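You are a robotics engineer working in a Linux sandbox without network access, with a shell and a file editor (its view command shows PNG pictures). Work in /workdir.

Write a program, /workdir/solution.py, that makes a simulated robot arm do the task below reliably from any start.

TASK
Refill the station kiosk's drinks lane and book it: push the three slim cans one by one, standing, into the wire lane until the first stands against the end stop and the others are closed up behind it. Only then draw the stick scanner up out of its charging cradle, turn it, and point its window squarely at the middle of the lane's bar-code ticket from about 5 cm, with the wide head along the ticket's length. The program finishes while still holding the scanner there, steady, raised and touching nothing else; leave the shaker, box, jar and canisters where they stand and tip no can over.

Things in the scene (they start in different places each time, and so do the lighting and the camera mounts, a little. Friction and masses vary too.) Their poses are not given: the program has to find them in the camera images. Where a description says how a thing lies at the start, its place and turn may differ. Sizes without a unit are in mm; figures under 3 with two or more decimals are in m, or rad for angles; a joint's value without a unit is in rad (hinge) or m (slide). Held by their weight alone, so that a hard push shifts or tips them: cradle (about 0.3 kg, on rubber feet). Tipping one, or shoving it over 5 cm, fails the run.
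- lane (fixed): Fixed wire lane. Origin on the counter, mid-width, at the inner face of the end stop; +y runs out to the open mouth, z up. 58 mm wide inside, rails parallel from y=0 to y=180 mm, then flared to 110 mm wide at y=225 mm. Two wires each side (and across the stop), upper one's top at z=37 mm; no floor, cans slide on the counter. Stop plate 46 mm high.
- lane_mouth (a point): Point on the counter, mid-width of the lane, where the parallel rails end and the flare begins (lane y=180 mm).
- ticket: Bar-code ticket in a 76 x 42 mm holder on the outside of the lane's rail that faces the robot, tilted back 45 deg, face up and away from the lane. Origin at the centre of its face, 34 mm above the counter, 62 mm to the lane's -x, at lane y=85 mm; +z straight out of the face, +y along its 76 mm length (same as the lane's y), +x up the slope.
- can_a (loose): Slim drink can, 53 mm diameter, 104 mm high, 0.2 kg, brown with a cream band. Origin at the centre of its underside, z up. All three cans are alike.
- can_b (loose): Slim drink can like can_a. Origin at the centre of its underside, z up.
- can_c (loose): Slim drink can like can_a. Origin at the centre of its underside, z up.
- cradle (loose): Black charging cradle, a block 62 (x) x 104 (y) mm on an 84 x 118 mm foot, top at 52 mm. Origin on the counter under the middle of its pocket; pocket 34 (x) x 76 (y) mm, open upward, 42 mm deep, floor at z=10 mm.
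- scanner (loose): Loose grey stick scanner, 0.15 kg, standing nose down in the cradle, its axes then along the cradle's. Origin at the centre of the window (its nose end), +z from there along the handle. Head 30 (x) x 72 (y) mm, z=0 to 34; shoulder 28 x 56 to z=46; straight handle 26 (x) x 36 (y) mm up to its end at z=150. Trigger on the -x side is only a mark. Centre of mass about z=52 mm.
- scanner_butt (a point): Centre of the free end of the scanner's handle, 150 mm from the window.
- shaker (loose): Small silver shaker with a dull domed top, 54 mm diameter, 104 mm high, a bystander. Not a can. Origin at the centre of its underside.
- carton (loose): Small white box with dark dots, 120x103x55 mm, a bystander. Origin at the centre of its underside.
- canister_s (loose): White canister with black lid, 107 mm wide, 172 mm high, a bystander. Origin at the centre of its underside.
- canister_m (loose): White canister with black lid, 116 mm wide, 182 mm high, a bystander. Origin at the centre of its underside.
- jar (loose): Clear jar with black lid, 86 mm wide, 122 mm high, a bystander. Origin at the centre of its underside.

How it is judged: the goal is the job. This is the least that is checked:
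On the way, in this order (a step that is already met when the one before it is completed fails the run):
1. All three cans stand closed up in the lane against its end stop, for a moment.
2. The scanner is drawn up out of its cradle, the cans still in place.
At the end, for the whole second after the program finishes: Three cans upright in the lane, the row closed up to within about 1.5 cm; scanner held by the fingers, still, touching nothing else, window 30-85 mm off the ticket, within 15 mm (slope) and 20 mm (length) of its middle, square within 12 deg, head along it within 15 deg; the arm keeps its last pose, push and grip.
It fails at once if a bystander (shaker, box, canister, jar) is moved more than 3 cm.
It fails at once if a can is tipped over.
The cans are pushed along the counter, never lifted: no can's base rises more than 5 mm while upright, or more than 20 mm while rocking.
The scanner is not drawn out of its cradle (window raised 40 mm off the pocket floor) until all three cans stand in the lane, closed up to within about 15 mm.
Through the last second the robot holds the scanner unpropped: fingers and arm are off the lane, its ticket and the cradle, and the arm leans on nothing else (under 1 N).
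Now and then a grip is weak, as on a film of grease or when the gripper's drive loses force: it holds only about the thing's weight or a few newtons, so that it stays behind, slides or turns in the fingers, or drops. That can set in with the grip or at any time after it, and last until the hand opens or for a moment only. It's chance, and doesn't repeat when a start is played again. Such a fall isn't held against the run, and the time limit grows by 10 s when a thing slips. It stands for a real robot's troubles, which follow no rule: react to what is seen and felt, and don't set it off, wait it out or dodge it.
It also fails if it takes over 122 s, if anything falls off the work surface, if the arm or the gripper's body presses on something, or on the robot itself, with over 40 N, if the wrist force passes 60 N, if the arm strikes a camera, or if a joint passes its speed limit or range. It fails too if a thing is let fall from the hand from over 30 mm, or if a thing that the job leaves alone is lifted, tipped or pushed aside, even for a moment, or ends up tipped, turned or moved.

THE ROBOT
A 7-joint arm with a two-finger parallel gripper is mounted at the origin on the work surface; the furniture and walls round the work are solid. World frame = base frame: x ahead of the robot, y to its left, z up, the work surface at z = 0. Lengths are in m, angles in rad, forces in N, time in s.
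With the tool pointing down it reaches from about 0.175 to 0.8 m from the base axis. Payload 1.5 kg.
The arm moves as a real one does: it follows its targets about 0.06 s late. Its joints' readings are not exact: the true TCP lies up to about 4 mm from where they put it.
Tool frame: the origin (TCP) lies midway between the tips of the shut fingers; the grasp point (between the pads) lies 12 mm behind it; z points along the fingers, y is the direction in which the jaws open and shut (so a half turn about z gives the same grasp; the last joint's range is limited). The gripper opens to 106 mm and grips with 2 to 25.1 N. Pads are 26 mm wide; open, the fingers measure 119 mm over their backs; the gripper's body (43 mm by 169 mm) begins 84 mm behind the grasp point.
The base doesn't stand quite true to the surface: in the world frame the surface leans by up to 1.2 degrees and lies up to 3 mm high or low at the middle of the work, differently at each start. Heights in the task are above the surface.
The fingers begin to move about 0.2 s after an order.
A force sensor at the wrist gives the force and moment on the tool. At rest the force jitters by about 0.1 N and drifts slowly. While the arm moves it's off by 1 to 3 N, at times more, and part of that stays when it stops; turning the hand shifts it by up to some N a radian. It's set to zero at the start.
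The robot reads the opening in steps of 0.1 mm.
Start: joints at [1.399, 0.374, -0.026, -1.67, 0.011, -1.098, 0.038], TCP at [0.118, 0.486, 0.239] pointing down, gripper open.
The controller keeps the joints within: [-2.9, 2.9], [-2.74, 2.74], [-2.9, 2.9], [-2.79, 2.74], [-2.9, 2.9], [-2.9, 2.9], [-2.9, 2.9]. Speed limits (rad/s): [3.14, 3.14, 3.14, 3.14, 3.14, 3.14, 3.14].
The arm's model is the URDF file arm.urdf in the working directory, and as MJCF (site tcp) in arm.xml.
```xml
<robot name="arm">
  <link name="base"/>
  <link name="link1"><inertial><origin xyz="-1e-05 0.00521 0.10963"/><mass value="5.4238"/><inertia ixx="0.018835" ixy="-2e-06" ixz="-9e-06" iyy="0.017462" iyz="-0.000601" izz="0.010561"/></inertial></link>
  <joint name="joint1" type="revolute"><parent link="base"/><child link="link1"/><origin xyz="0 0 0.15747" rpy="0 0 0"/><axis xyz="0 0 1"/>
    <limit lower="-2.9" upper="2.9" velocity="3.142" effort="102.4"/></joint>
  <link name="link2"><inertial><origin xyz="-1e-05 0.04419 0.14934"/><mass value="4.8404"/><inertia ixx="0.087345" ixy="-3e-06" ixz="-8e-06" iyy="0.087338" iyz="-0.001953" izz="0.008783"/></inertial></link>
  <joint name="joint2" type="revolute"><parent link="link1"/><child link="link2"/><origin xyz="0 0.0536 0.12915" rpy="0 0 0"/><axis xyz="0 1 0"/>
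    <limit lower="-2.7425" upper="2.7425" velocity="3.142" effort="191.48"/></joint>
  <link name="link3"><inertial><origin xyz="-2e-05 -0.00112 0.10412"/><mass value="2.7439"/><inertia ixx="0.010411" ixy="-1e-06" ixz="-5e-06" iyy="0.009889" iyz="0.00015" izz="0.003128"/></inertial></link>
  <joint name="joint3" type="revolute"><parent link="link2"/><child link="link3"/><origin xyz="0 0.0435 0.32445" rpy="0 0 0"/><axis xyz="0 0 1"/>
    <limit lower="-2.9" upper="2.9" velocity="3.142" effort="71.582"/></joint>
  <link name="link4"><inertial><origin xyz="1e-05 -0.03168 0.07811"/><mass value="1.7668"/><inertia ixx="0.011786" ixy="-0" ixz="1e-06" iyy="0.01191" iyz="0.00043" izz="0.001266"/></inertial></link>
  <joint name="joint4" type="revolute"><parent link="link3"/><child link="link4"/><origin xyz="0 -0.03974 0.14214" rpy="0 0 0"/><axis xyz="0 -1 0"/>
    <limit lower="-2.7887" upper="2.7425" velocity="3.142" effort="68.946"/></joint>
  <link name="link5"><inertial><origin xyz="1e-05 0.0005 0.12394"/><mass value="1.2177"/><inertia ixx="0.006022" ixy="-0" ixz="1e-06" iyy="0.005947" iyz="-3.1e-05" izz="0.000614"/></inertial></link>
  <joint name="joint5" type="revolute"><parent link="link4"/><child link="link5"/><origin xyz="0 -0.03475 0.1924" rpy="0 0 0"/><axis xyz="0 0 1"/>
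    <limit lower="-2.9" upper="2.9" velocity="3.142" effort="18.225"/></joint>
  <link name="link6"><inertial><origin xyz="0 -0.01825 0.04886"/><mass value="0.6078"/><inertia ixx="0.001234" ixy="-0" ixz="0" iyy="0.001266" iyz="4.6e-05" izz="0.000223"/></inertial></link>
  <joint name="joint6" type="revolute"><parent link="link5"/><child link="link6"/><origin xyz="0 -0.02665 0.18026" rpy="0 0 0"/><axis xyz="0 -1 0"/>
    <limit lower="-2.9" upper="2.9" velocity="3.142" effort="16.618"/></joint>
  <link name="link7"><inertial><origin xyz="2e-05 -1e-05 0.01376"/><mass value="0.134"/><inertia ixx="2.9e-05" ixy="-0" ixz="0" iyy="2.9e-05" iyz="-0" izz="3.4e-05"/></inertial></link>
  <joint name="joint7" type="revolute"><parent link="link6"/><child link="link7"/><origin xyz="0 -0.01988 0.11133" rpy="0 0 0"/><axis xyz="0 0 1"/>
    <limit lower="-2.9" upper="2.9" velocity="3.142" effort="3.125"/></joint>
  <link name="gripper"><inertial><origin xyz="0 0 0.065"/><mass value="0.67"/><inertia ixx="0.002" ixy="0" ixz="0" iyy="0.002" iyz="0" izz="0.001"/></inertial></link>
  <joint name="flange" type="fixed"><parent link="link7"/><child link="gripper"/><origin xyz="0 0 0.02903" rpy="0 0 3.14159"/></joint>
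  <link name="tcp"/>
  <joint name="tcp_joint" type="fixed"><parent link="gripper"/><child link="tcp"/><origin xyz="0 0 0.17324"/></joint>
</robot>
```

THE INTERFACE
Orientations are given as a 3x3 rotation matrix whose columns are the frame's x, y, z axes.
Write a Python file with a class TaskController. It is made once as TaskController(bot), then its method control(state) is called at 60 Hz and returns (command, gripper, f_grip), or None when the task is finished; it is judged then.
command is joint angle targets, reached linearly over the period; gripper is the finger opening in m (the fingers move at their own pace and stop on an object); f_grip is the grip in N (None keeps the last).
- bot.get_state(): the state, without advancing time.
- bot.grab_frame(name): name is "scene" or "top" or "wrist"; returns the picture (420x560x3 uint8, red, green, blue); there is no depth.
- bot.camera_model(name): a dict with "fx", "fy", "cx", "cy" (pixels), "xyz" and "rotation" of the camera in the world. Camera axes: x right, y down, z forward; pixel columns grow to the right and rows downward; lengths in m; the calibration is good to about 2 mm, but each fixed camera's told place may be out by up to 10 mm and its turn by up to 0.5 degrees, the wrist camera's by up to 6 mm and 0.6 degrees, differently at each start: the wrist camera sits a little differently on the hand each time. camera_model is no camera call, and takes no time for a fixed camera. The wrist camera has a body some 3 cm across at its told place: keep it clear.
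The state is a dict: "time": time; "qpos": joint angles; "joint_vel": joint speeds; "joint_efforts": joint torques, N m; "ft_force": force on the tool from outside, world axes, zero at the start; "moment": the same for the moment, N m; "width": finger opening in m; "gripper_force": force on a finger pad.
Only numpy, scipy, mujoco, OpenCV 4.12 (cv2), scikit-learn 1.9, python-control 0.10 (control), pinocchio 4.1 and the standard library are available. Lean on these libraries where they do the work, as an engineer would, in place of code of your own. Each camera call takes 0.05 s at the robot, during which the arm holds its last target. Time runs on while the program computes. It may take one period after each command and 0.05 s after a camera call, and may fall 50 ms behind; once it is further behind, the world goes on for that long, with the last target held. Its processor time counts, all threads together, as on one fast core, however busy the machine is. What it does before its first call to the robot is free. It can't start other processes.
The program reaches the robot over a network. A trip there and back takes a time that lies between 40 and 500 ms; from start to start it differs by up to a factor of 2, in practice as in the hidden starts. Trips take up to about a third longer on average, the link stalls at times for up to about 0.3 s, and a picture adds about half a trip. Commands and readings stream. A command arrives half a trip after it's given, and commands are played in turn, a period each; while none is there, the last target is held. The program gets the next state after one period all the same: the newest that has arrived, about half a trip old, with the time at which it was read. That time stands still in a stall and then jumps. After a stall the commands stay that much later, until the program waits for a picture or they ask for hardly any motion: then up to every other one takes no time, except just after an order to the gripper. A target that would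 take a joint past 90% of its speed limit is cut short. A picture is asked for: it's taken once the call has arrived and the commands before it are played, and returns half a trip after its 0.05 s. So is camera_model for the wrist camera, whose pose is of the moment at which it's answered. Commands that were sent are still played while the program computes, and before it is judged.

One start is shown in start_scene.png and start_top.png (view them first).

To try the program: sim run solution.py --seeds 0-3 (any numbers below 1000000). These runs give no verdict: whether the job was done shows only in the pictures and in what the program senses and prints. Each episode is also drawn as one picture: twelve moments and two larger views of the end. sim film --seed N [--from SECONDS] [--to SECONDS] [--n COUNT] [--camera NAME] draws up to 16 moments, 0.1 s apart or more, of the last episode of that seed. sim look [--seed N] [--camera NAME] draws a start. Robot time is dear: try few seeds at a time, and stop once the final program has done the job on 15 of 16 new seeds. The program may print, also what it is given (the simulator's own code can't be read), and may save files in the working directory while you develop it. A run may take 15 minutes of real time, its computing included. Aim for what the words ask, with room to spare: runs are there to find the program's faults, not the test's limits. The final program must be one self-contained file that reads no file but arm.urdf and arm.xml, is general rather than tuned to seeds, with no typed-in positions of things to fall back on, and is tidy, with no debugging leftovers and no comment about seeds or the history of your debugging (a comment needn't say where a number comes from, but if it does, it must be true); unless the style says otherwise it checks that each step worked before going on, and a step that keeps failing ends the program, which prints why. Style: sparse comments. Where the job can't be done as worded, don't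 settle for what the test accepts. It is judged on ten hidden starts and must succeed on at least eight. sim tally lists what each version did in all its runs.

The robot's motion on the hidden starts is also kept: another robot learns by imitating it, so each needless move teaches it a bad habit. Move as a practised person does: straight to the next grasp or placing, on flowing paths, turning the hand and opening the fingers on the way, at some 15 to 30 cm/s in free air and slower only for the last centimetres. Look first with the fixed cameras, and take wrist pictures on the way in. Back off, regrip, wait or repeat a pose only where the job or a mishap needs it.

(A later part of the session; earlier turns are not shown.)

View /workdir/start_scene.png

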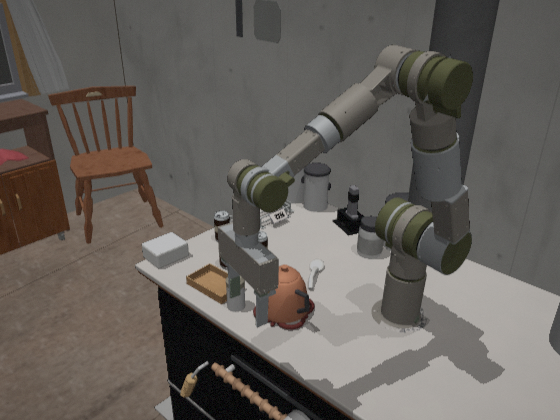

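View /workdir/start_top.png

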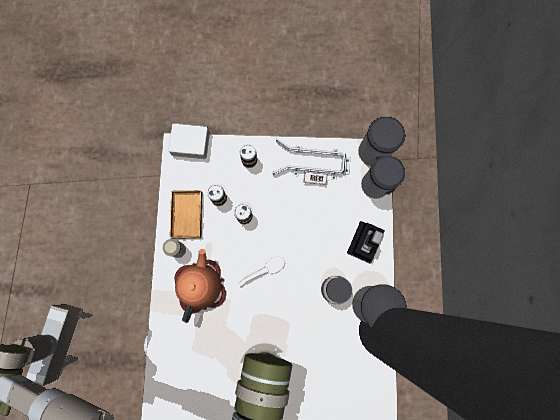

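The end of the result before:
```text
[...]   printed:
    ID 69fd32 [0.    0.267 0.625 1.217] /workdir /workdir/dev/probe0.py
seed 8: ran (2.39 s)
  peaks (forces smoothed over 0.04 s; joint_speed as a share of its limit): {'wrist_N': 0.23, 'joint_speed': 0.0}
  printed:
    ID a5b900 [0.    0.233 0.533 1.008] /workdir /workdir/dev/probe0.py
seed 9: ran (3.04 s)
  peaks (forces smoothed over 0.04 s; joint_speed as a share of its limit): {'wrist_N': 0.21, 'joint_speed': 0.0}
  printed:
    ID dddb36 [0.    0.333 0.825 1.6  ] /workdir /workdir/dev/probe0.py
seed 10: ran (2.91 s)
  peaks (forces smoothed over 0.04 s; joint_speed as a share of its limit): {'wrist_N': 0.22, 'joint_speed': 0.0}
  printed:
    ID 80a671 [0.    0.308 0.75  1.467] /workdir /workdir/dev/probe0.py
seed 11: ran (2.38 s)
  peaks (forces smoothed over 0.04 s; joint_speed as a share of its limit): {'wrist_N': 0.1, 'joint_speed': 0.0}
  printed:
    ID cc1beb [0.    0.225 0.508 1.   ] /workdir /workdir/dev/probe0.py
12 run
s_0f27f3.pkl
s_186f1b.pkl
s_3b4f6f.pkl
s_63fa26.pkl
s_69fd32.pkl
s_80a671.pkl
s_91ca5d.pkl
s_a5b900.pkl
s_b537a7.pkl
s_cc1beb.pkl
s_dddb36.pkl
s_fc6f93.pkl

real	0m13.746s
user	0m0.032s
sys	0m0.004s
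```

```bash
cd /workdir/dev/d; i=0; for h in 3b4f6f 186f1b b537a7 63fa26 0f27f3 fc6f93 91ca5d 69fd32 a5b900 dddb36 80a671 cc1beb; do mv s_$h.pkl s$i.pkl; i=$((i+1)); done; cd /workdir; cat > dev/an0.py <<'E'
import pickle,numpy as np,mujoco,cv2
np.set_printoptions(precision=4,suppress=True,linewidth=150)
m=mujoco.MjModel.from_xml_path('arm.xml');D=mujoco.MjData(m)
ims=[]
for i in range(12):
    d=pickle.load(open(f'dev/d/s{i}.pkl','rb'))
    D.qpos[:]=d['st']['qpos'];mujoco.mj_kinematics(m,D);p=D.site_xpos[0];R=D.site_xmat[0].reshape(3,3)
    if i<2:
        print(d['st'],p,R)
        for c in('top','scene','wrist'):print(c,d[c][1])
    w=d['wrist'][1]
    print(R.T@(np.array(w['xyz'])-p),(R.T@np.array(w['rotation'])).ravel(),w['fx'],d['top'][1]['fx'],d['st']['qpos'])
    im,c=d['top']
    X,Y=np.meshgrid(np.arange(.75,0.1,-.001),np.arange(.45,-.45,-.001),indexing='ij')
    P=(np.stack([X,Y,0*X],-1)-c['xyz'])@np.array(c['rotation'])
    o=cv2.remap(im,(P[...,0]/P[...,2]*c['fx']+c['cx']).astype('f'),(P[...,1]/P[...,2]*c['fy']+c['cy']).astype('f'),cv2.INTER_CUBIC)[...,::-1].copy()
    for k in range(50,900,100): o[:,k]=(255,0,0);cv2.putText(o,'%.1f'%(.45-k/1000),(k,12),0,.4,(0,0,255))
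    for k in range(50,650,100): o[k]=(255,0,0);cv2.putText(o,'%.1f'%(.75-k/1000),(0,k),0,.4,(0,0,255))
    ims.append(o)
cv2.imwrite('dev/a.png',np.vstack([np.hstack(ims[8:10]),np.hstack(ims[10:12])]))
cv2.imwrite('dev/b.png',cv2.resize(d['scene'][0][140:350,130:410,::-1],None,fx=5,fy=5,interpolation=cv2.INTER_CUBIC))
E
python dev/an0.py
```

View /workdir/dev/a.png

View /workdir/dev/b.png

```text
{'time': 0.0, 'qpos': array([ 1.3994,  0.3808, -0.0252, -1.6766,  0.0127, -1.0983,  0.0378]), 'joint_vel': array([-0.0028,  0.0084,  0.001 , -0.0076,  0.003 , -0.0011,  0.0004]), 'joint_efforts': array([  0.0121, -23.6851,  -1.7227,   9.0654,  -0.6466,   0.0067,   0.0087]), 'ft_force': array([0., 0., 0.]), 'moment': array([-0.002 , -0.0013, -0.003 ]), 'gripper_force': 0.0, 'width': 0.105945} [0.1165 0.4825 0.2326] [[ 0.2362  0.9717 -0.0046]
 [ 0.9716 -0.2363 -0.0132]
 [-0.014  -0.0014 -0.9999]]
top {'fx': 430.4147342515656, 'fy': 430.4147342515656, 'cx': 276.4228002989681, 'cy': 206.3154588221601, 'xyz': array([ 0.2761, -0.0183,  1.4179]), 'rotation': array([[-0.0002, -0.9866,  0.1629],
       [-1.    ,  0.0017,  0.009 ],
       [-0.0092, -0.1629, -0.9866]])}
scene {'fx': 517.7557407356593, 'fy': 517.7557407356593, 'cx': 283.5568265442864, 'cy': 214.9261632672978, 'xyz': array([-0.5234,  1.0777,  0.9326]), 'rotation': array([[-0.7648, -0.2926,  0.574 ],
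       [-0.6435,  0.3891, -0.6591],
       [-0.0305, -0.8735, -0.4859]])}
wrist {'fx': 406.5060806224703, 'fy': 406.5060806224703, 'cx': 280.1132182878155, 'cy': 208.0721320893696, 'xyz': array([0.1443, 0.5479, 0.3848]), 'rotation': array([[ 0.972 , -0.226 , -0.0647],
       [-0.2351, -0.9372, -0.2578],
       [-0.0023,  0.2658, -0.964 ]])}
[ 0.068   0.0114 -0.1532] [ 0.0012 -0.9676 -0.2523  1.      0.0014 -0.0006  0.001  -0.2523  0.9676] 406.5060806224703 430.4147342515656 [ 1.3994  0.3808 -0.0252 -1.6766  0.0127 -1.0983  0.0378]
{'time': 0.0, 'qpos': array([ 1.3996,  0.3807, -0.0251, -1.6696,  0.0128, -1.0986,  0.0378]), 'joint_vel': array([-0.0038,  0.0017, -0.0008,  0.0001, -0.0003,  0.0006,  0.0005]), 'joint_efforts': array([ -0.4246, -23.2554,  -1.795 ,  10.5319,  -0.6862,   0.0635,   0.0085]), 'ft_force': array([0., 0., 0.]), 'moment': array([ 0.003 , -0.0069,  0.002 ]), 'gripper_force': 0.0, 'width': 0.105945} [0.1169 0.4857 0.2349] [[ 0.236   0.9718 -0.0035]
 [ 0.9717 -0.236  -0.0067]
 [-0.0073 -0.0018 -1.    ]]
top {'fx': 430.4147342515656, 'fy': 430.4147342515656, 'cx': 276.4228002989681, 'cy': 206.3154588221601, 'xyz': array([ 0.2938, -0.0102,  1.4104]), 'rotation': array([[-0.019 , -0.9922,  0.1229],
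       [-0.9998,  0.0185, -0.0051],
       [ 0.0028, -0.123 , -0.9924]])}
scene {'fx': 517.7557407356593, 'fy': 517.7557407356593, 'cx': 283.5568265442864, 'cy': 214.9261632672978, 'xyz': array([-0.4906,  1.1085,  0.931 ]), 'rotation': array([[-0.7424, -0.3299,  0.5831],
       [-0.6699,  0.3565, -0.6512],
       [ 0.0069, -0.8741, -0.4856]])}
wrist {'fx': 406.5060806224703, 'fy': 406.5060806224703, 'cx': 280.1132182878155, 'cy': 208.0721320893696, 'xyz': array([0.1446, 0.5502, 0.3877]), 'rotation': array([[ 0.972 , -0.2261, -0.0635],
       [-0.2348, -0.939 , -0.2514],
       [-0.0028,  0.2592, -0.9658]])}
[ 0.068   0.0114 -0.1533] [ 0.0012 -0.9677 -0.2522  1.      0.0014 -0.0006  0.001  -0.2522  0.9677] 406.5060806224703 430.4147342515656 [ 1.3996  0.3807 -0.0251 -1.6696  0.0128 -1.0986  0.0378]
[ 0.068   0.0114 -0.1533] [ 0.0012 -0.9677 -0.2522  1.      0.0015 -0.0006  0.001  -0.2522  0.9677] 406.5060806224703 430.4147342515656 [ 1.3993  0.3809 -0.0252 -1.6696  0.0127 -1.0983  0.0378]
[ 0.068   0.0114 -0.1533] [ 0.0012 -0.9677 -0.2521  1.      0.0014 -0.0006  0.001  -0.2521  0.9677] 406.5060806224703 430.4147342515656 [ 1.3991  0.3738 -0.0254 -1.6767  0.0126 -1.0985  0.0378]
[ 0.068   0.0114 -0.1533] [ 0.0012 -0.9677 -0.2522  1.      0.0014 -0.0006  0.001  -0.2522  0.9677] 406.5060806224703 430.4147342515656 [ 1.3995  0.3807 -0.0252 -1.6696  0.0128 -1.0986  0.0378]
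[ 0.0681  0.0114 -0.1533] [ 0.0012 -0.9677 -0.252   1.      0.0014 -0.0006  0.001  -0.252   0.9677] 406.5060806224703 430.4147342515656 [ 1.3994  0.3738 -0.0251 -1.6697  0.0127 -1.0983  0.0378]
[ 0.068   0.0114 -0.1533] [ 0.0012 -0.9677 -0.2522  1.      0.0014 -0.0006  0.001  -0.2522  0.9677] 406.5060806224703 430.4147342515656 [ 1.3995  0.3808 -0.0251 -1.6696  0.0128 -1.0984  0.0378]
[ 0.068   0.0113 -0.1533] [ 0.0013 -0.9677 -0.2522  1.      0.0015 -0.0006  0.001  -0.2522  0.9677] 406.5060806224703 430.4147342515656 [ 1.3992  0.3809 -0.0253 -1.6696  0.0127 -1.0984  0.0378]
[ 0.068   0.0114 -0.1532] [ 0.0012 -0.9676 -0.2524  1.      0.0014 -0.0006  0.001  -0.2524  0.9676] 406.5060806224703 430.4147342515656 [ 1.3995  0.3806 -0.0252 -1.6767  0.0128 -1.0984  0.0378]
[ 0.068   0.0114 -0.1532] [ 0.0012 -0.9676 -0.2523  1.      0.0014 -0.0006  0.001  -0.2523  0.9676] 406.5060806224703 430.4147342515656 [ 1.3996  0.3806 -0.0251 -1.6767  0.0128 -1.0986  0.0378]
[ 0.068   0.0114 -0.1532] [ 0.0012 -0.9676 -0.2523  1.      0.0014 -0.0006  0.001  -0.2523  0.9676] 406.5060806224703 430.4147342515656 [ 1.3996  0.3807 -0.025  -1.6766  0.0128 -1.0985  0.0378]
[ 0.068   0.0113 -0.1533] [ 0.0013 -0.9677 -0.2522  1.      0.0015 -0.0006  0.001  -0.2522  0.9677] 406.5060806224703 430.4147342515656 [ 1.3993  0.3807 -0.0254 -1.6696  0.0127 -1.0986  0.0378]
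```

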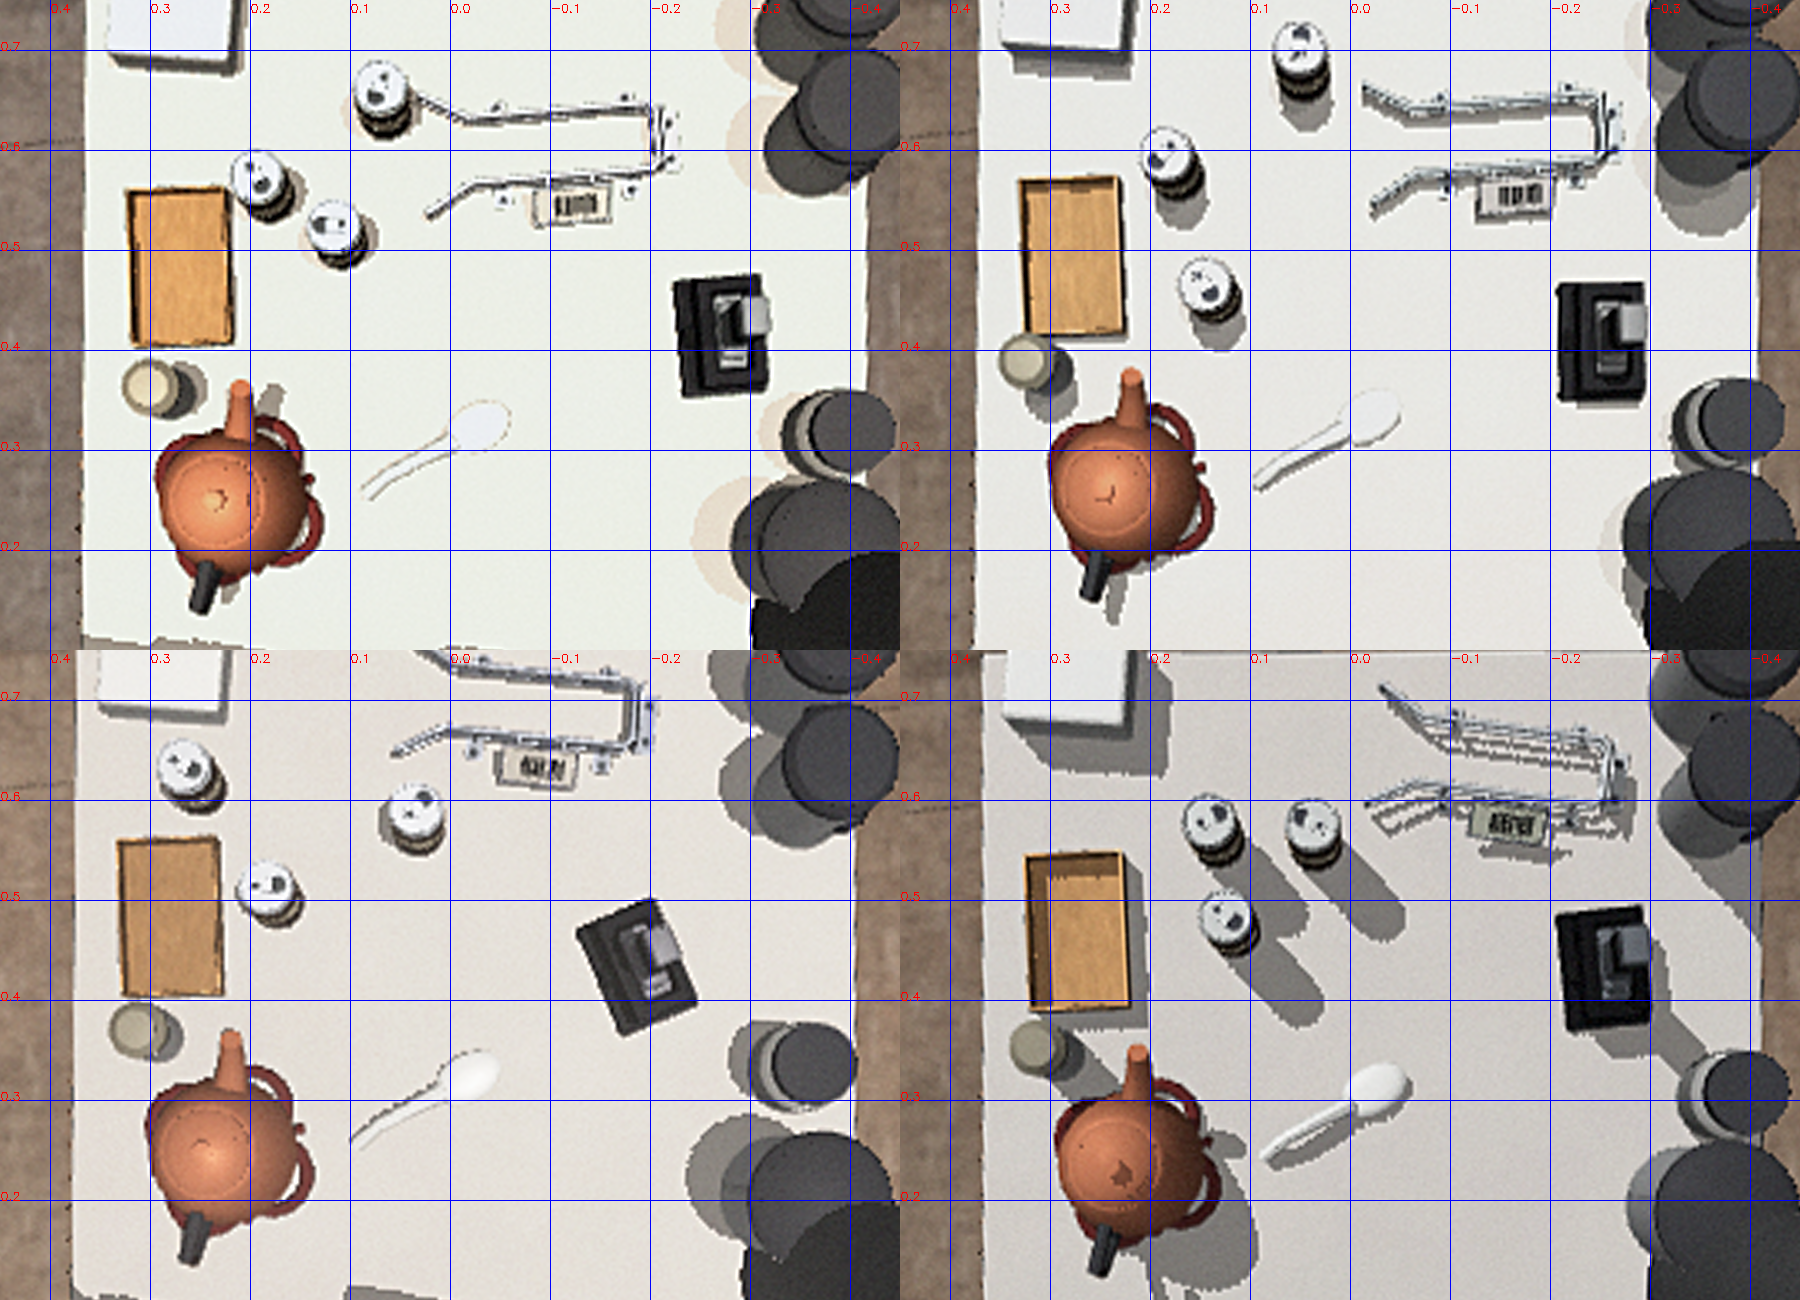

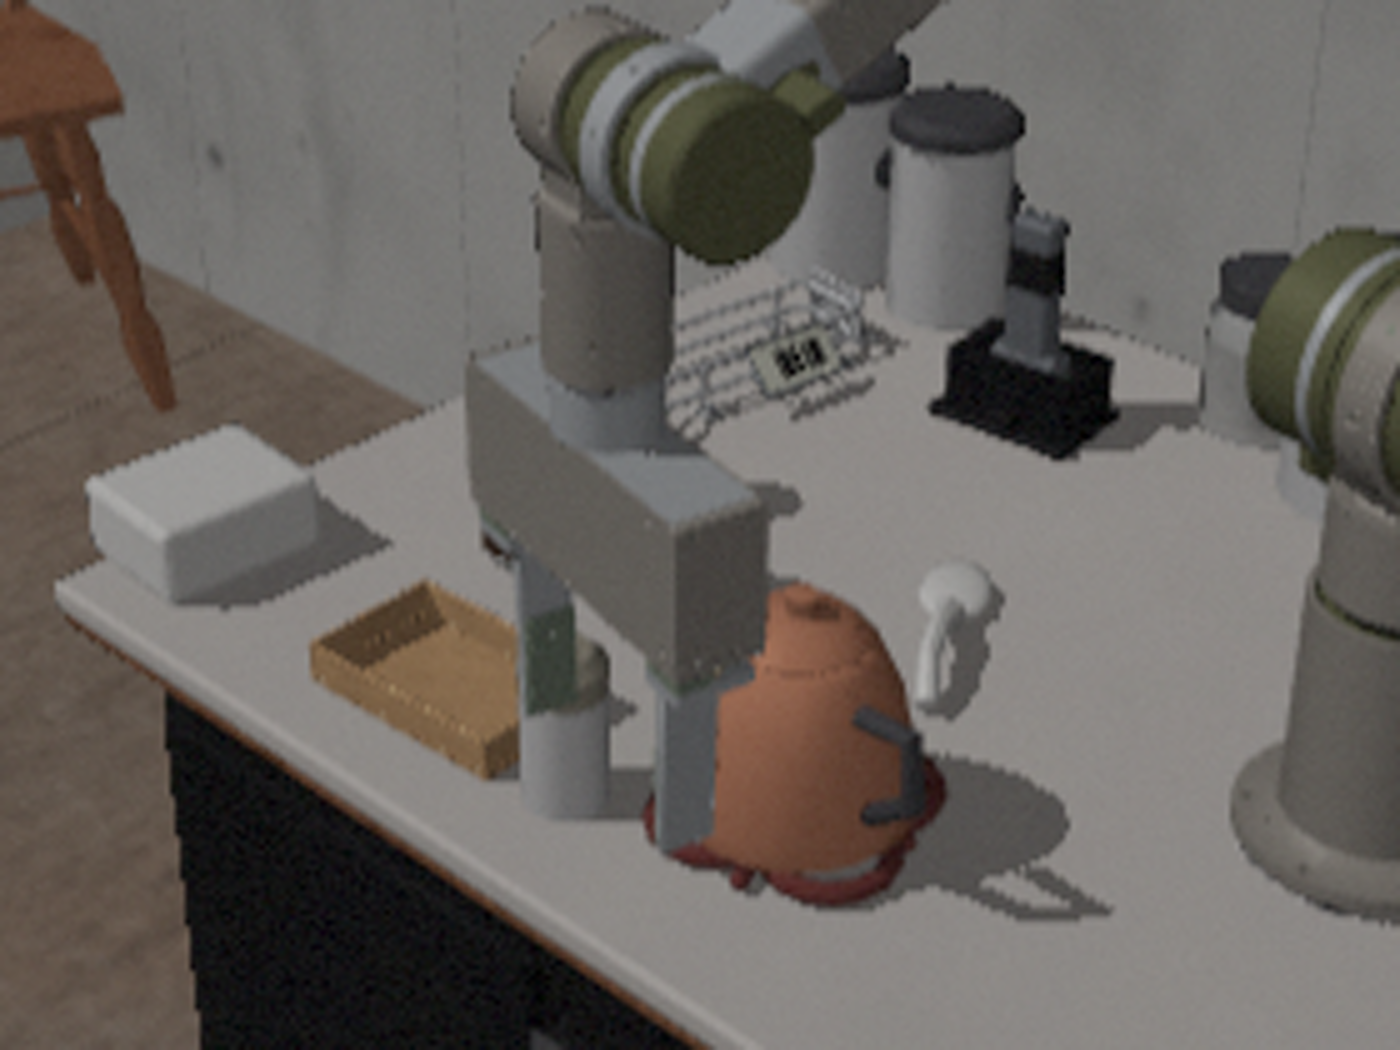

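```bash
cd /workdir; cat > dev/probe1.py <<'E'
import numpy as np, pickle, hashlib, mujoco
from scipy.spatial.transform import Rotation as Rot
m=mujoco.MjModel.from_xml_path('arm.xml');D=mujoco.MjData(m)
def fk(q):
    D.qpos[:]=q;mujoco.mj_kinematics(m,D);mujoco.mj_comPos(m,D);return D.site_xpos[0].copy(),D.site_xmat[0].reshape(3,3).copy()
def ik(p,R,q):
    q=q.copy();J=np.zeros((6,7))
    for _ in range(4):
        p0,R0=fk(q);mujoco.mj_jacSite(m,D,J[:3],J[3:],0)
        e=np.r_[p-p0,Rot.from_matrix(R@R0.T).as_rotvec()]
        i=[0,1,3,4,5,6];q[i]+=np.linalg.solve(J[:,i],e)
    return q
def down(y):
    c,s=np.cos(y),np.sin(y);return np.array([[c,s,0],[s,-c,0],[0,0,-1.]])
class TaskController:
    def __init__(s,bot):
        s.bot=bot;s.st=bot.get_state();s.g=s.run();s.log=[];s.pics=[]
    def run(s):
        b=s.bot;q=s.st['qpos'].copy()
        top=(b.grab_frame('top'),b.camera_model('top'))
        for p1,y,w in [((.58,.1,.25),-.5,.034),((.62,.08,.15),-1.57,.034),((.62,-.10,.14),0,.106),((.43,-.22,.21),0,.06)]:
            p0,R0=fk(q);rv=Rot.from_matrix(down(y)@R0.T).as_rotvec();n=int(60*max(1.3,np.linalg.norm(p1-p0)/.22))
            for k in range(n+20):
                u=min(1,(k+1)/n);u=u**3*(10-15*u+6*u*u)
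                q=ik(p0+u*(p1-p0),Rot.from_rotvec(u*rv).as_matrix()@R0,q)
                s.log.append((q,s.st));yield q,w,10
            im=b.grab_frame('wrist');st=b.get_state();print(s.st['time'],st['time']);s.pics.append((im,st,b.camera_model('wrist'),q))
        h=hashlib.md5(top[0].tobytes()).hexdigest()[:6];print(h)
        pickle.dump(dict(top=top,log=s.log,pics=s.pics),open(f'dev/d/p_{h}.pkl','wb'))
    def control(s,st):
        s.st=st;return next(s.g,None)
E
sim run dev/probe1.py --seeds 4-4;sim run dev/probe1.py --seeds 11-11; cat > dev/an1.py <<'E'
import pickle,glob,numpy as np,cv2,sys
sys.path.insert(0,'dev');from probe1 import *
np.set_printoptions(precision=4,suppress=True,linewidth=170)
for f,o in zip(sorted(glob.glob('dev/d/p_*')),'ab'):
    d=pickle.load(open(f,'rb'))
    im=[cv2.resize(p[0][...,::-1],None,fx=1.7,fy=1.7,interpolation=cv2.INTER_CUBIC) for p in d['pics']]
    cv2.imwrite(f'dev/{o}.png',np.vstack([np.hstack(im[:2]),np.hstack(im[2:])]))
    for _,st,c,q in d['pics']: print(st['qpos']-q,fk(st['qpos'])[0]-fk(q)[0],st['ft_force'],st['width'])
for q,st in d['log'][::8]: print('%.3f'%st['time'],fk(q)[0],fk(st['qpos'])[0],st['ft_force'].round(1),st['width'])
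E
python dev/an1.py; python -c "import matplotlib"
```

View /workdir/dev/a.png

View /workdir/dev/b.png

```text
seed 4: ran (12.45 s)
  peaks (forces smoothed over 0.04 s; joint_speed as a share of its limit): {'wrist_N': 1.43, 'joint_speed': 0.85}
  printed:
    3.3583 3.7667
    5.8083 6.2167
    8.0917 8.4917
    10.3667 10.8
    0f27f3
seed 4 drawn, picture: /workdir/pics/film_13_4.png
1 run
seed 11: ran (11.47 s)
  peaks (forces smoothed over 0.04 s; joint_speed as a share of its limit): {'wrist_N': 1.45, 'joint_speed': 0.85}
  printed:
    3.2833 3.5833
    5.3833 5.6917
    7.475 7.8
    9.6 9.9167
    cc1beb
seed 11 drawn, picture: /workdir/pics/film_14_11.png
1 run
[ 0.0003 -0.      0.     -0.0001  0.     -0.      0.0001] [-0.0001  0.0002 -0.    ] [ 1.6824  3.8243 -0.0005] 0.03402
[-0.0002  0.0003  0.0001  0.0004  0.     -0.0001  0.    ] [ 0.0002 -0.     -0.    ] [ 3.843   3.1897 -0.1516] 0.03402
[-0.0001 -0.0001 -0.0005 -0.0002  0.0002  0.0001  0.    ] [-0.0001 -0.0003  0.0001] [ 0.2324  3.4772 -0.0414] 0.105945
[ 0.0001 -0.0002 -0.0001  0.0001  0.      0.0001 -0.0001] [ 0.0001 -0.      0.0001] [ 0.3809  2.7042 -0.0635] 0.059955
[ 0.0004 -0.0001  0.0001 -0.0001  0.0001 -0.      0.0001] [-0.0001  0.0003  0.    ] [-1.1254  1.7154  0.0091] 0.03402
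[-0.0002  0.0003  0.0001  0.0005  0.0001 -0.0001  0.0001] [ 0.0002 -0.     -0.0001] [ 0.0738  2.2298 -0.01  ] 0.03402
[-0.0002 -0.0001 -0.0005 -0.0001  0.0002  0.0001  0.    ] [-0.0001 -0.0003  0.0001] [-0.9746  0.8733  0.2106] 0.105945
[ 0.0002 -0.0002  0.      0.0002  0.0001  0.0001 -0.0001] [0.0002 0.     0.0002] [-1.6053  1.2498  0.4571] 0.059955
0.000 [0.1173 0.4856 0.2349] [0.1172 0.4856 0.2349] [0. 0. 0.] 0.105945
0.358 [0.118 0.485 0.235] [0.1172 0.4856 0.2349] [ 0.2 -0.1  0.1] 0.105945
0.475 [0.1216 0.482  0.2351] [0.1172 0.486  0.2334] [-0.3  0.4 -0.2] 0.105945
0.617 [0.1301 0.4749 0.2354] [0.1177 0.4863 0.2338] [0.  1.3 0.5] 0.103425
0.758 [0.1445 0.4629 0.2358] [0.1223 0.4815 0.2343] [-0.5  0.  -0.5] 0.07644000000000001
0.883 [0.1652 0.4457 0.2365] [0.1314 0.4737 0.2351] [ 0.3 -1.1  0.5] 0.04872
1.017 [0.192  0.4234 0.2374] [0.1471 0.4606 0.2359] [-1.   0.2  0.4] 0.034965
1.158 [0.2243 0.3964 0.2384] [0.1705 0.4412 0.2369] [-1.4  0.3 -1.6] 0.03402
1.283 [0.2612 0.3656 0.2396] [0.1969 0.4193 0.238 ] [-1.5  2.2 -0.2] 0.03402
1.417 [0.3014 0.3322 0.2409] [0.2301 0.3916 0.2393] [-0.  -1.9 -1. ] 0.03402
1.550 [0.3433 0.2972 0.2423] [0.2677 0.3602 0.2406] [-1.7  0.9 -0.2] 0.03402
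1.683 [0.3855 0.2621 0.2437] [0.308  0.3259 0.2415] [-1.5  0.7 -0.2] 0.03402
1.808 [0.4262 0.2281 0.245 ] [0.3472 0.2927 0.2432] [-0.4  0.9  0.9] 0.03402
1.950 [0.4641 0.1966 0.2462] [0.3919 0.2552 0.2445] [-1.2  1.  -0.7] 0.03402
2.083 [0.4977 0.1686 0.2473] [0.4323 0.2213 0.2456] [-1.3  0.9  1.4] 0.03402
2.217 [0.526  0.145  0.2482] [0.4696 0.19   0.2465] [-1.2 -0.8 -1.6] 0.03402
2.358 [0.5482 0.1265 0.249 ] [0.5042 0.1608 0.2472] [-0.1  0.2  0.2] 0.03402
2.492 [0.5641 0.1132 0.2495] [0.5311 0.1383 0.2477] [-0.4 -0.6  1. ] 0.03402
2.617 [0.574  0.105  0.2498] [0.5508 0.1218 0.2481] [-1.4  1.2  0.7] 0.03402
2.750 [0.5787 0.101  0.25  ] [0.5656 0.1095 0.2484] [-0.9  1.4  0.1] 0.03402
2.883 [0.58 0.1  0.25] [0.5748 0.1032 0.2491] [-0.7  1.4  0. ] 0.03402
3.017 [0.58 0.1  0.25] [0.5789 0.1005 0.2496] [-0.6  1.8  0. ] 0.03402
3.158 [0.58 0.1  0.25] [0.5797 0.1004 0.25  ] [-1.2  1.8  0. ] 0.03402
3.283 [0.58 0.1  0.25] [0.5798 0.1003 0.25  ] [-1.1  1.5 -0.2] 0.03402
3.883 [0.5805 0.0997 0.2487] [0.5799 0.1    0.25  ] [-1.   1.9 -0. ] 0.03402
4.017 [0.5829 0.0985 0.2427] [0.5799 0.1    0.25  ] [-1.   1.9  0.1] 0.03402
4.150 [0.5877 0.0962 0.2309] [0.5808 0.0998 0.2487] [-1.9  1.2 -0.1] 0.03402
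4.292 [0.5943 0.0928 0.2142] [0.585  0.0985 0.242 ] [-1.5  2.5 -1.5] 0.03402
4.425 [0.6019 0.089  0.1952] [0.5903 0.0959 0.2288] [ 0.   2.4 -0.7] 0.03402
4.550 [0.6092 0.0854 0.177 ] [0.5968 0.0926 0.2122] [-2.5  2.9 -0.1] 0.03402
4.683 [0.615  0.0825 0.1625] [0.6043 0.0887 0.1925] [-0.6  2.4 -0.3] 0.03402
4.817 [0.6186 0.0807 0.1535] [0.6106 0.0849 0.1737] [-0.7  2.3 -0.4] 0.03402
4.942 [0.6199 0.08   0.1502] [0.615  0.0821 0.1598] [ 1.6  1.5 -0.5] 0.03402
5.092 [0.62 0.08 0.15] [0.6186 0.0803 0.1507] [-1.4  2.5  0.1] 0.03402
5.225 [0.62 0.08 0.15] [0.6197 0.0799 0.1489] [ 0.2  2.7 -0.3] 0.03402
5.350 [0.62 0.08 0.15] [0.62   0.0799 0.1491] [0.  2.7 0.1] 0.03402
5.950 [0.62   0.0789 0.1499] [0.6202 0.08   0.1501] [0.3 2.2 0.2] 0.03402
6.083 [0.62   0.0706 0.1495] [0.6202 0.0799 0.1501] [0.1 2.4 0.3] 0.03402
6.208 [0.62   0.0519 0.1484] [0.6205 0.0797 0.1502] [0.1 3.3 0.5] 0.03402
6.358 [0.62   0.0237 0.1469] [0.6206 0.0694 0.1497] [-0.1  1.7 -0.1] 0.0546
6.483 [ 0.62  -0.01   0.145] [0.6206 0.05   0.1487] [-2.2  4.2 -1.2] 0.08200500000000001
6.617 [ 0.62   -0.0437  0.1431] [0.6207 0.02   0.1472] [-1.7  4.2 -0.4] 0.10374
6.742 [ 0.62   -0.0719  0.1416] [ 0.6208 -0.0127  0.1462] [0.8 3.7 1.5] 0.10584
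6.883 [ 0.62   -0.0906  0.1405] [ 0.6194 -0.0491  0.1437] [0.1 1.3 1.2] 0.105945
7.025 [ 0.62   -0.0989  0.1401] [ 0.6198 -0.0783  0.1421] [-1.5  1.1  0.6] 0.105945
7.150 [ 0.62 -0.1   0.14] [ 0.6196 -0.0943  0.1411] [-1.4  1.1  0.5] 0.105945
7.275 [ 0.62 -0.1   0.14] [ 0.6196 -0.1006  0.1407] [-0.9  1.4  0.2] 0.105945
7.425 [ 0.62 -0.1   0.14] [ 0.6199 -0.1001  0.1406] [-1.3  1.2  0.2] 0.105945
8.033 [ 0.6195 -0.1003  0.1402] [ 0.62   -0.1001  0.14  ] [-1.3  1.  -0.1] 0.105945
8.167 [ 0.6133 -0.1043  0.1425] [ 0.62   -0.1002  0.14  ] [-0.9  0.9  0. ] 0.105945
8.300 [ 0.5963 -0.115   0.1487] [ 0.62 -0.1   0.14] [-0.4  0.7  0.1] 0.105945
8.433 [ 0.5687 -0.1324  0.1589] [ 0.6119 -0.1034  0.1419] [-1.8  1.4 -0.4] 0.09387000000000001
8.575 [ 0.5341 -0.1542  0.1716] [ 0.5915 -0.117   0.1504] [-1.   0.1 -0.9] 0.065415
8.700 [ 0.498  -0.177   0.1849] [ 0.564  -0.1348  0.1611] [-0.6  1.2  0.5] 0.060375000000000005
8.833 [ 0.4663 -0.197   0.1966] [ 0.5286 -0.1577  0.175 ] [-2.  -1.   1.2] 0.06006
8.967 [ 0.4438 -0.2113  0.2049] [ 0.4925 -0.181   0.1889] [-2.   0.5 -0.9] 0.059955
9.108 [ 0.4324 -0.2185  0.2091] [ 0.4605 -0.2019  0.2013] [-2.4 -0.8  0.1] 0.059955
9.233 [ 0.43 -0.22  0.21] [ 0.4411 -0.2143  0.2085] [-1.1 -0.1  0.8] 0.059955
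9.367 [ 0.43 -0.22  0.21] [ 0.4314 -0.2199  0.2108] [-1.9  0.9 -0.3] 0.059955
9.500 [ 0.43 -0.22  0.21] [ 0.4302 -0.2201  0.2104] [-1.   1.1 -0.5] 0.059955
```

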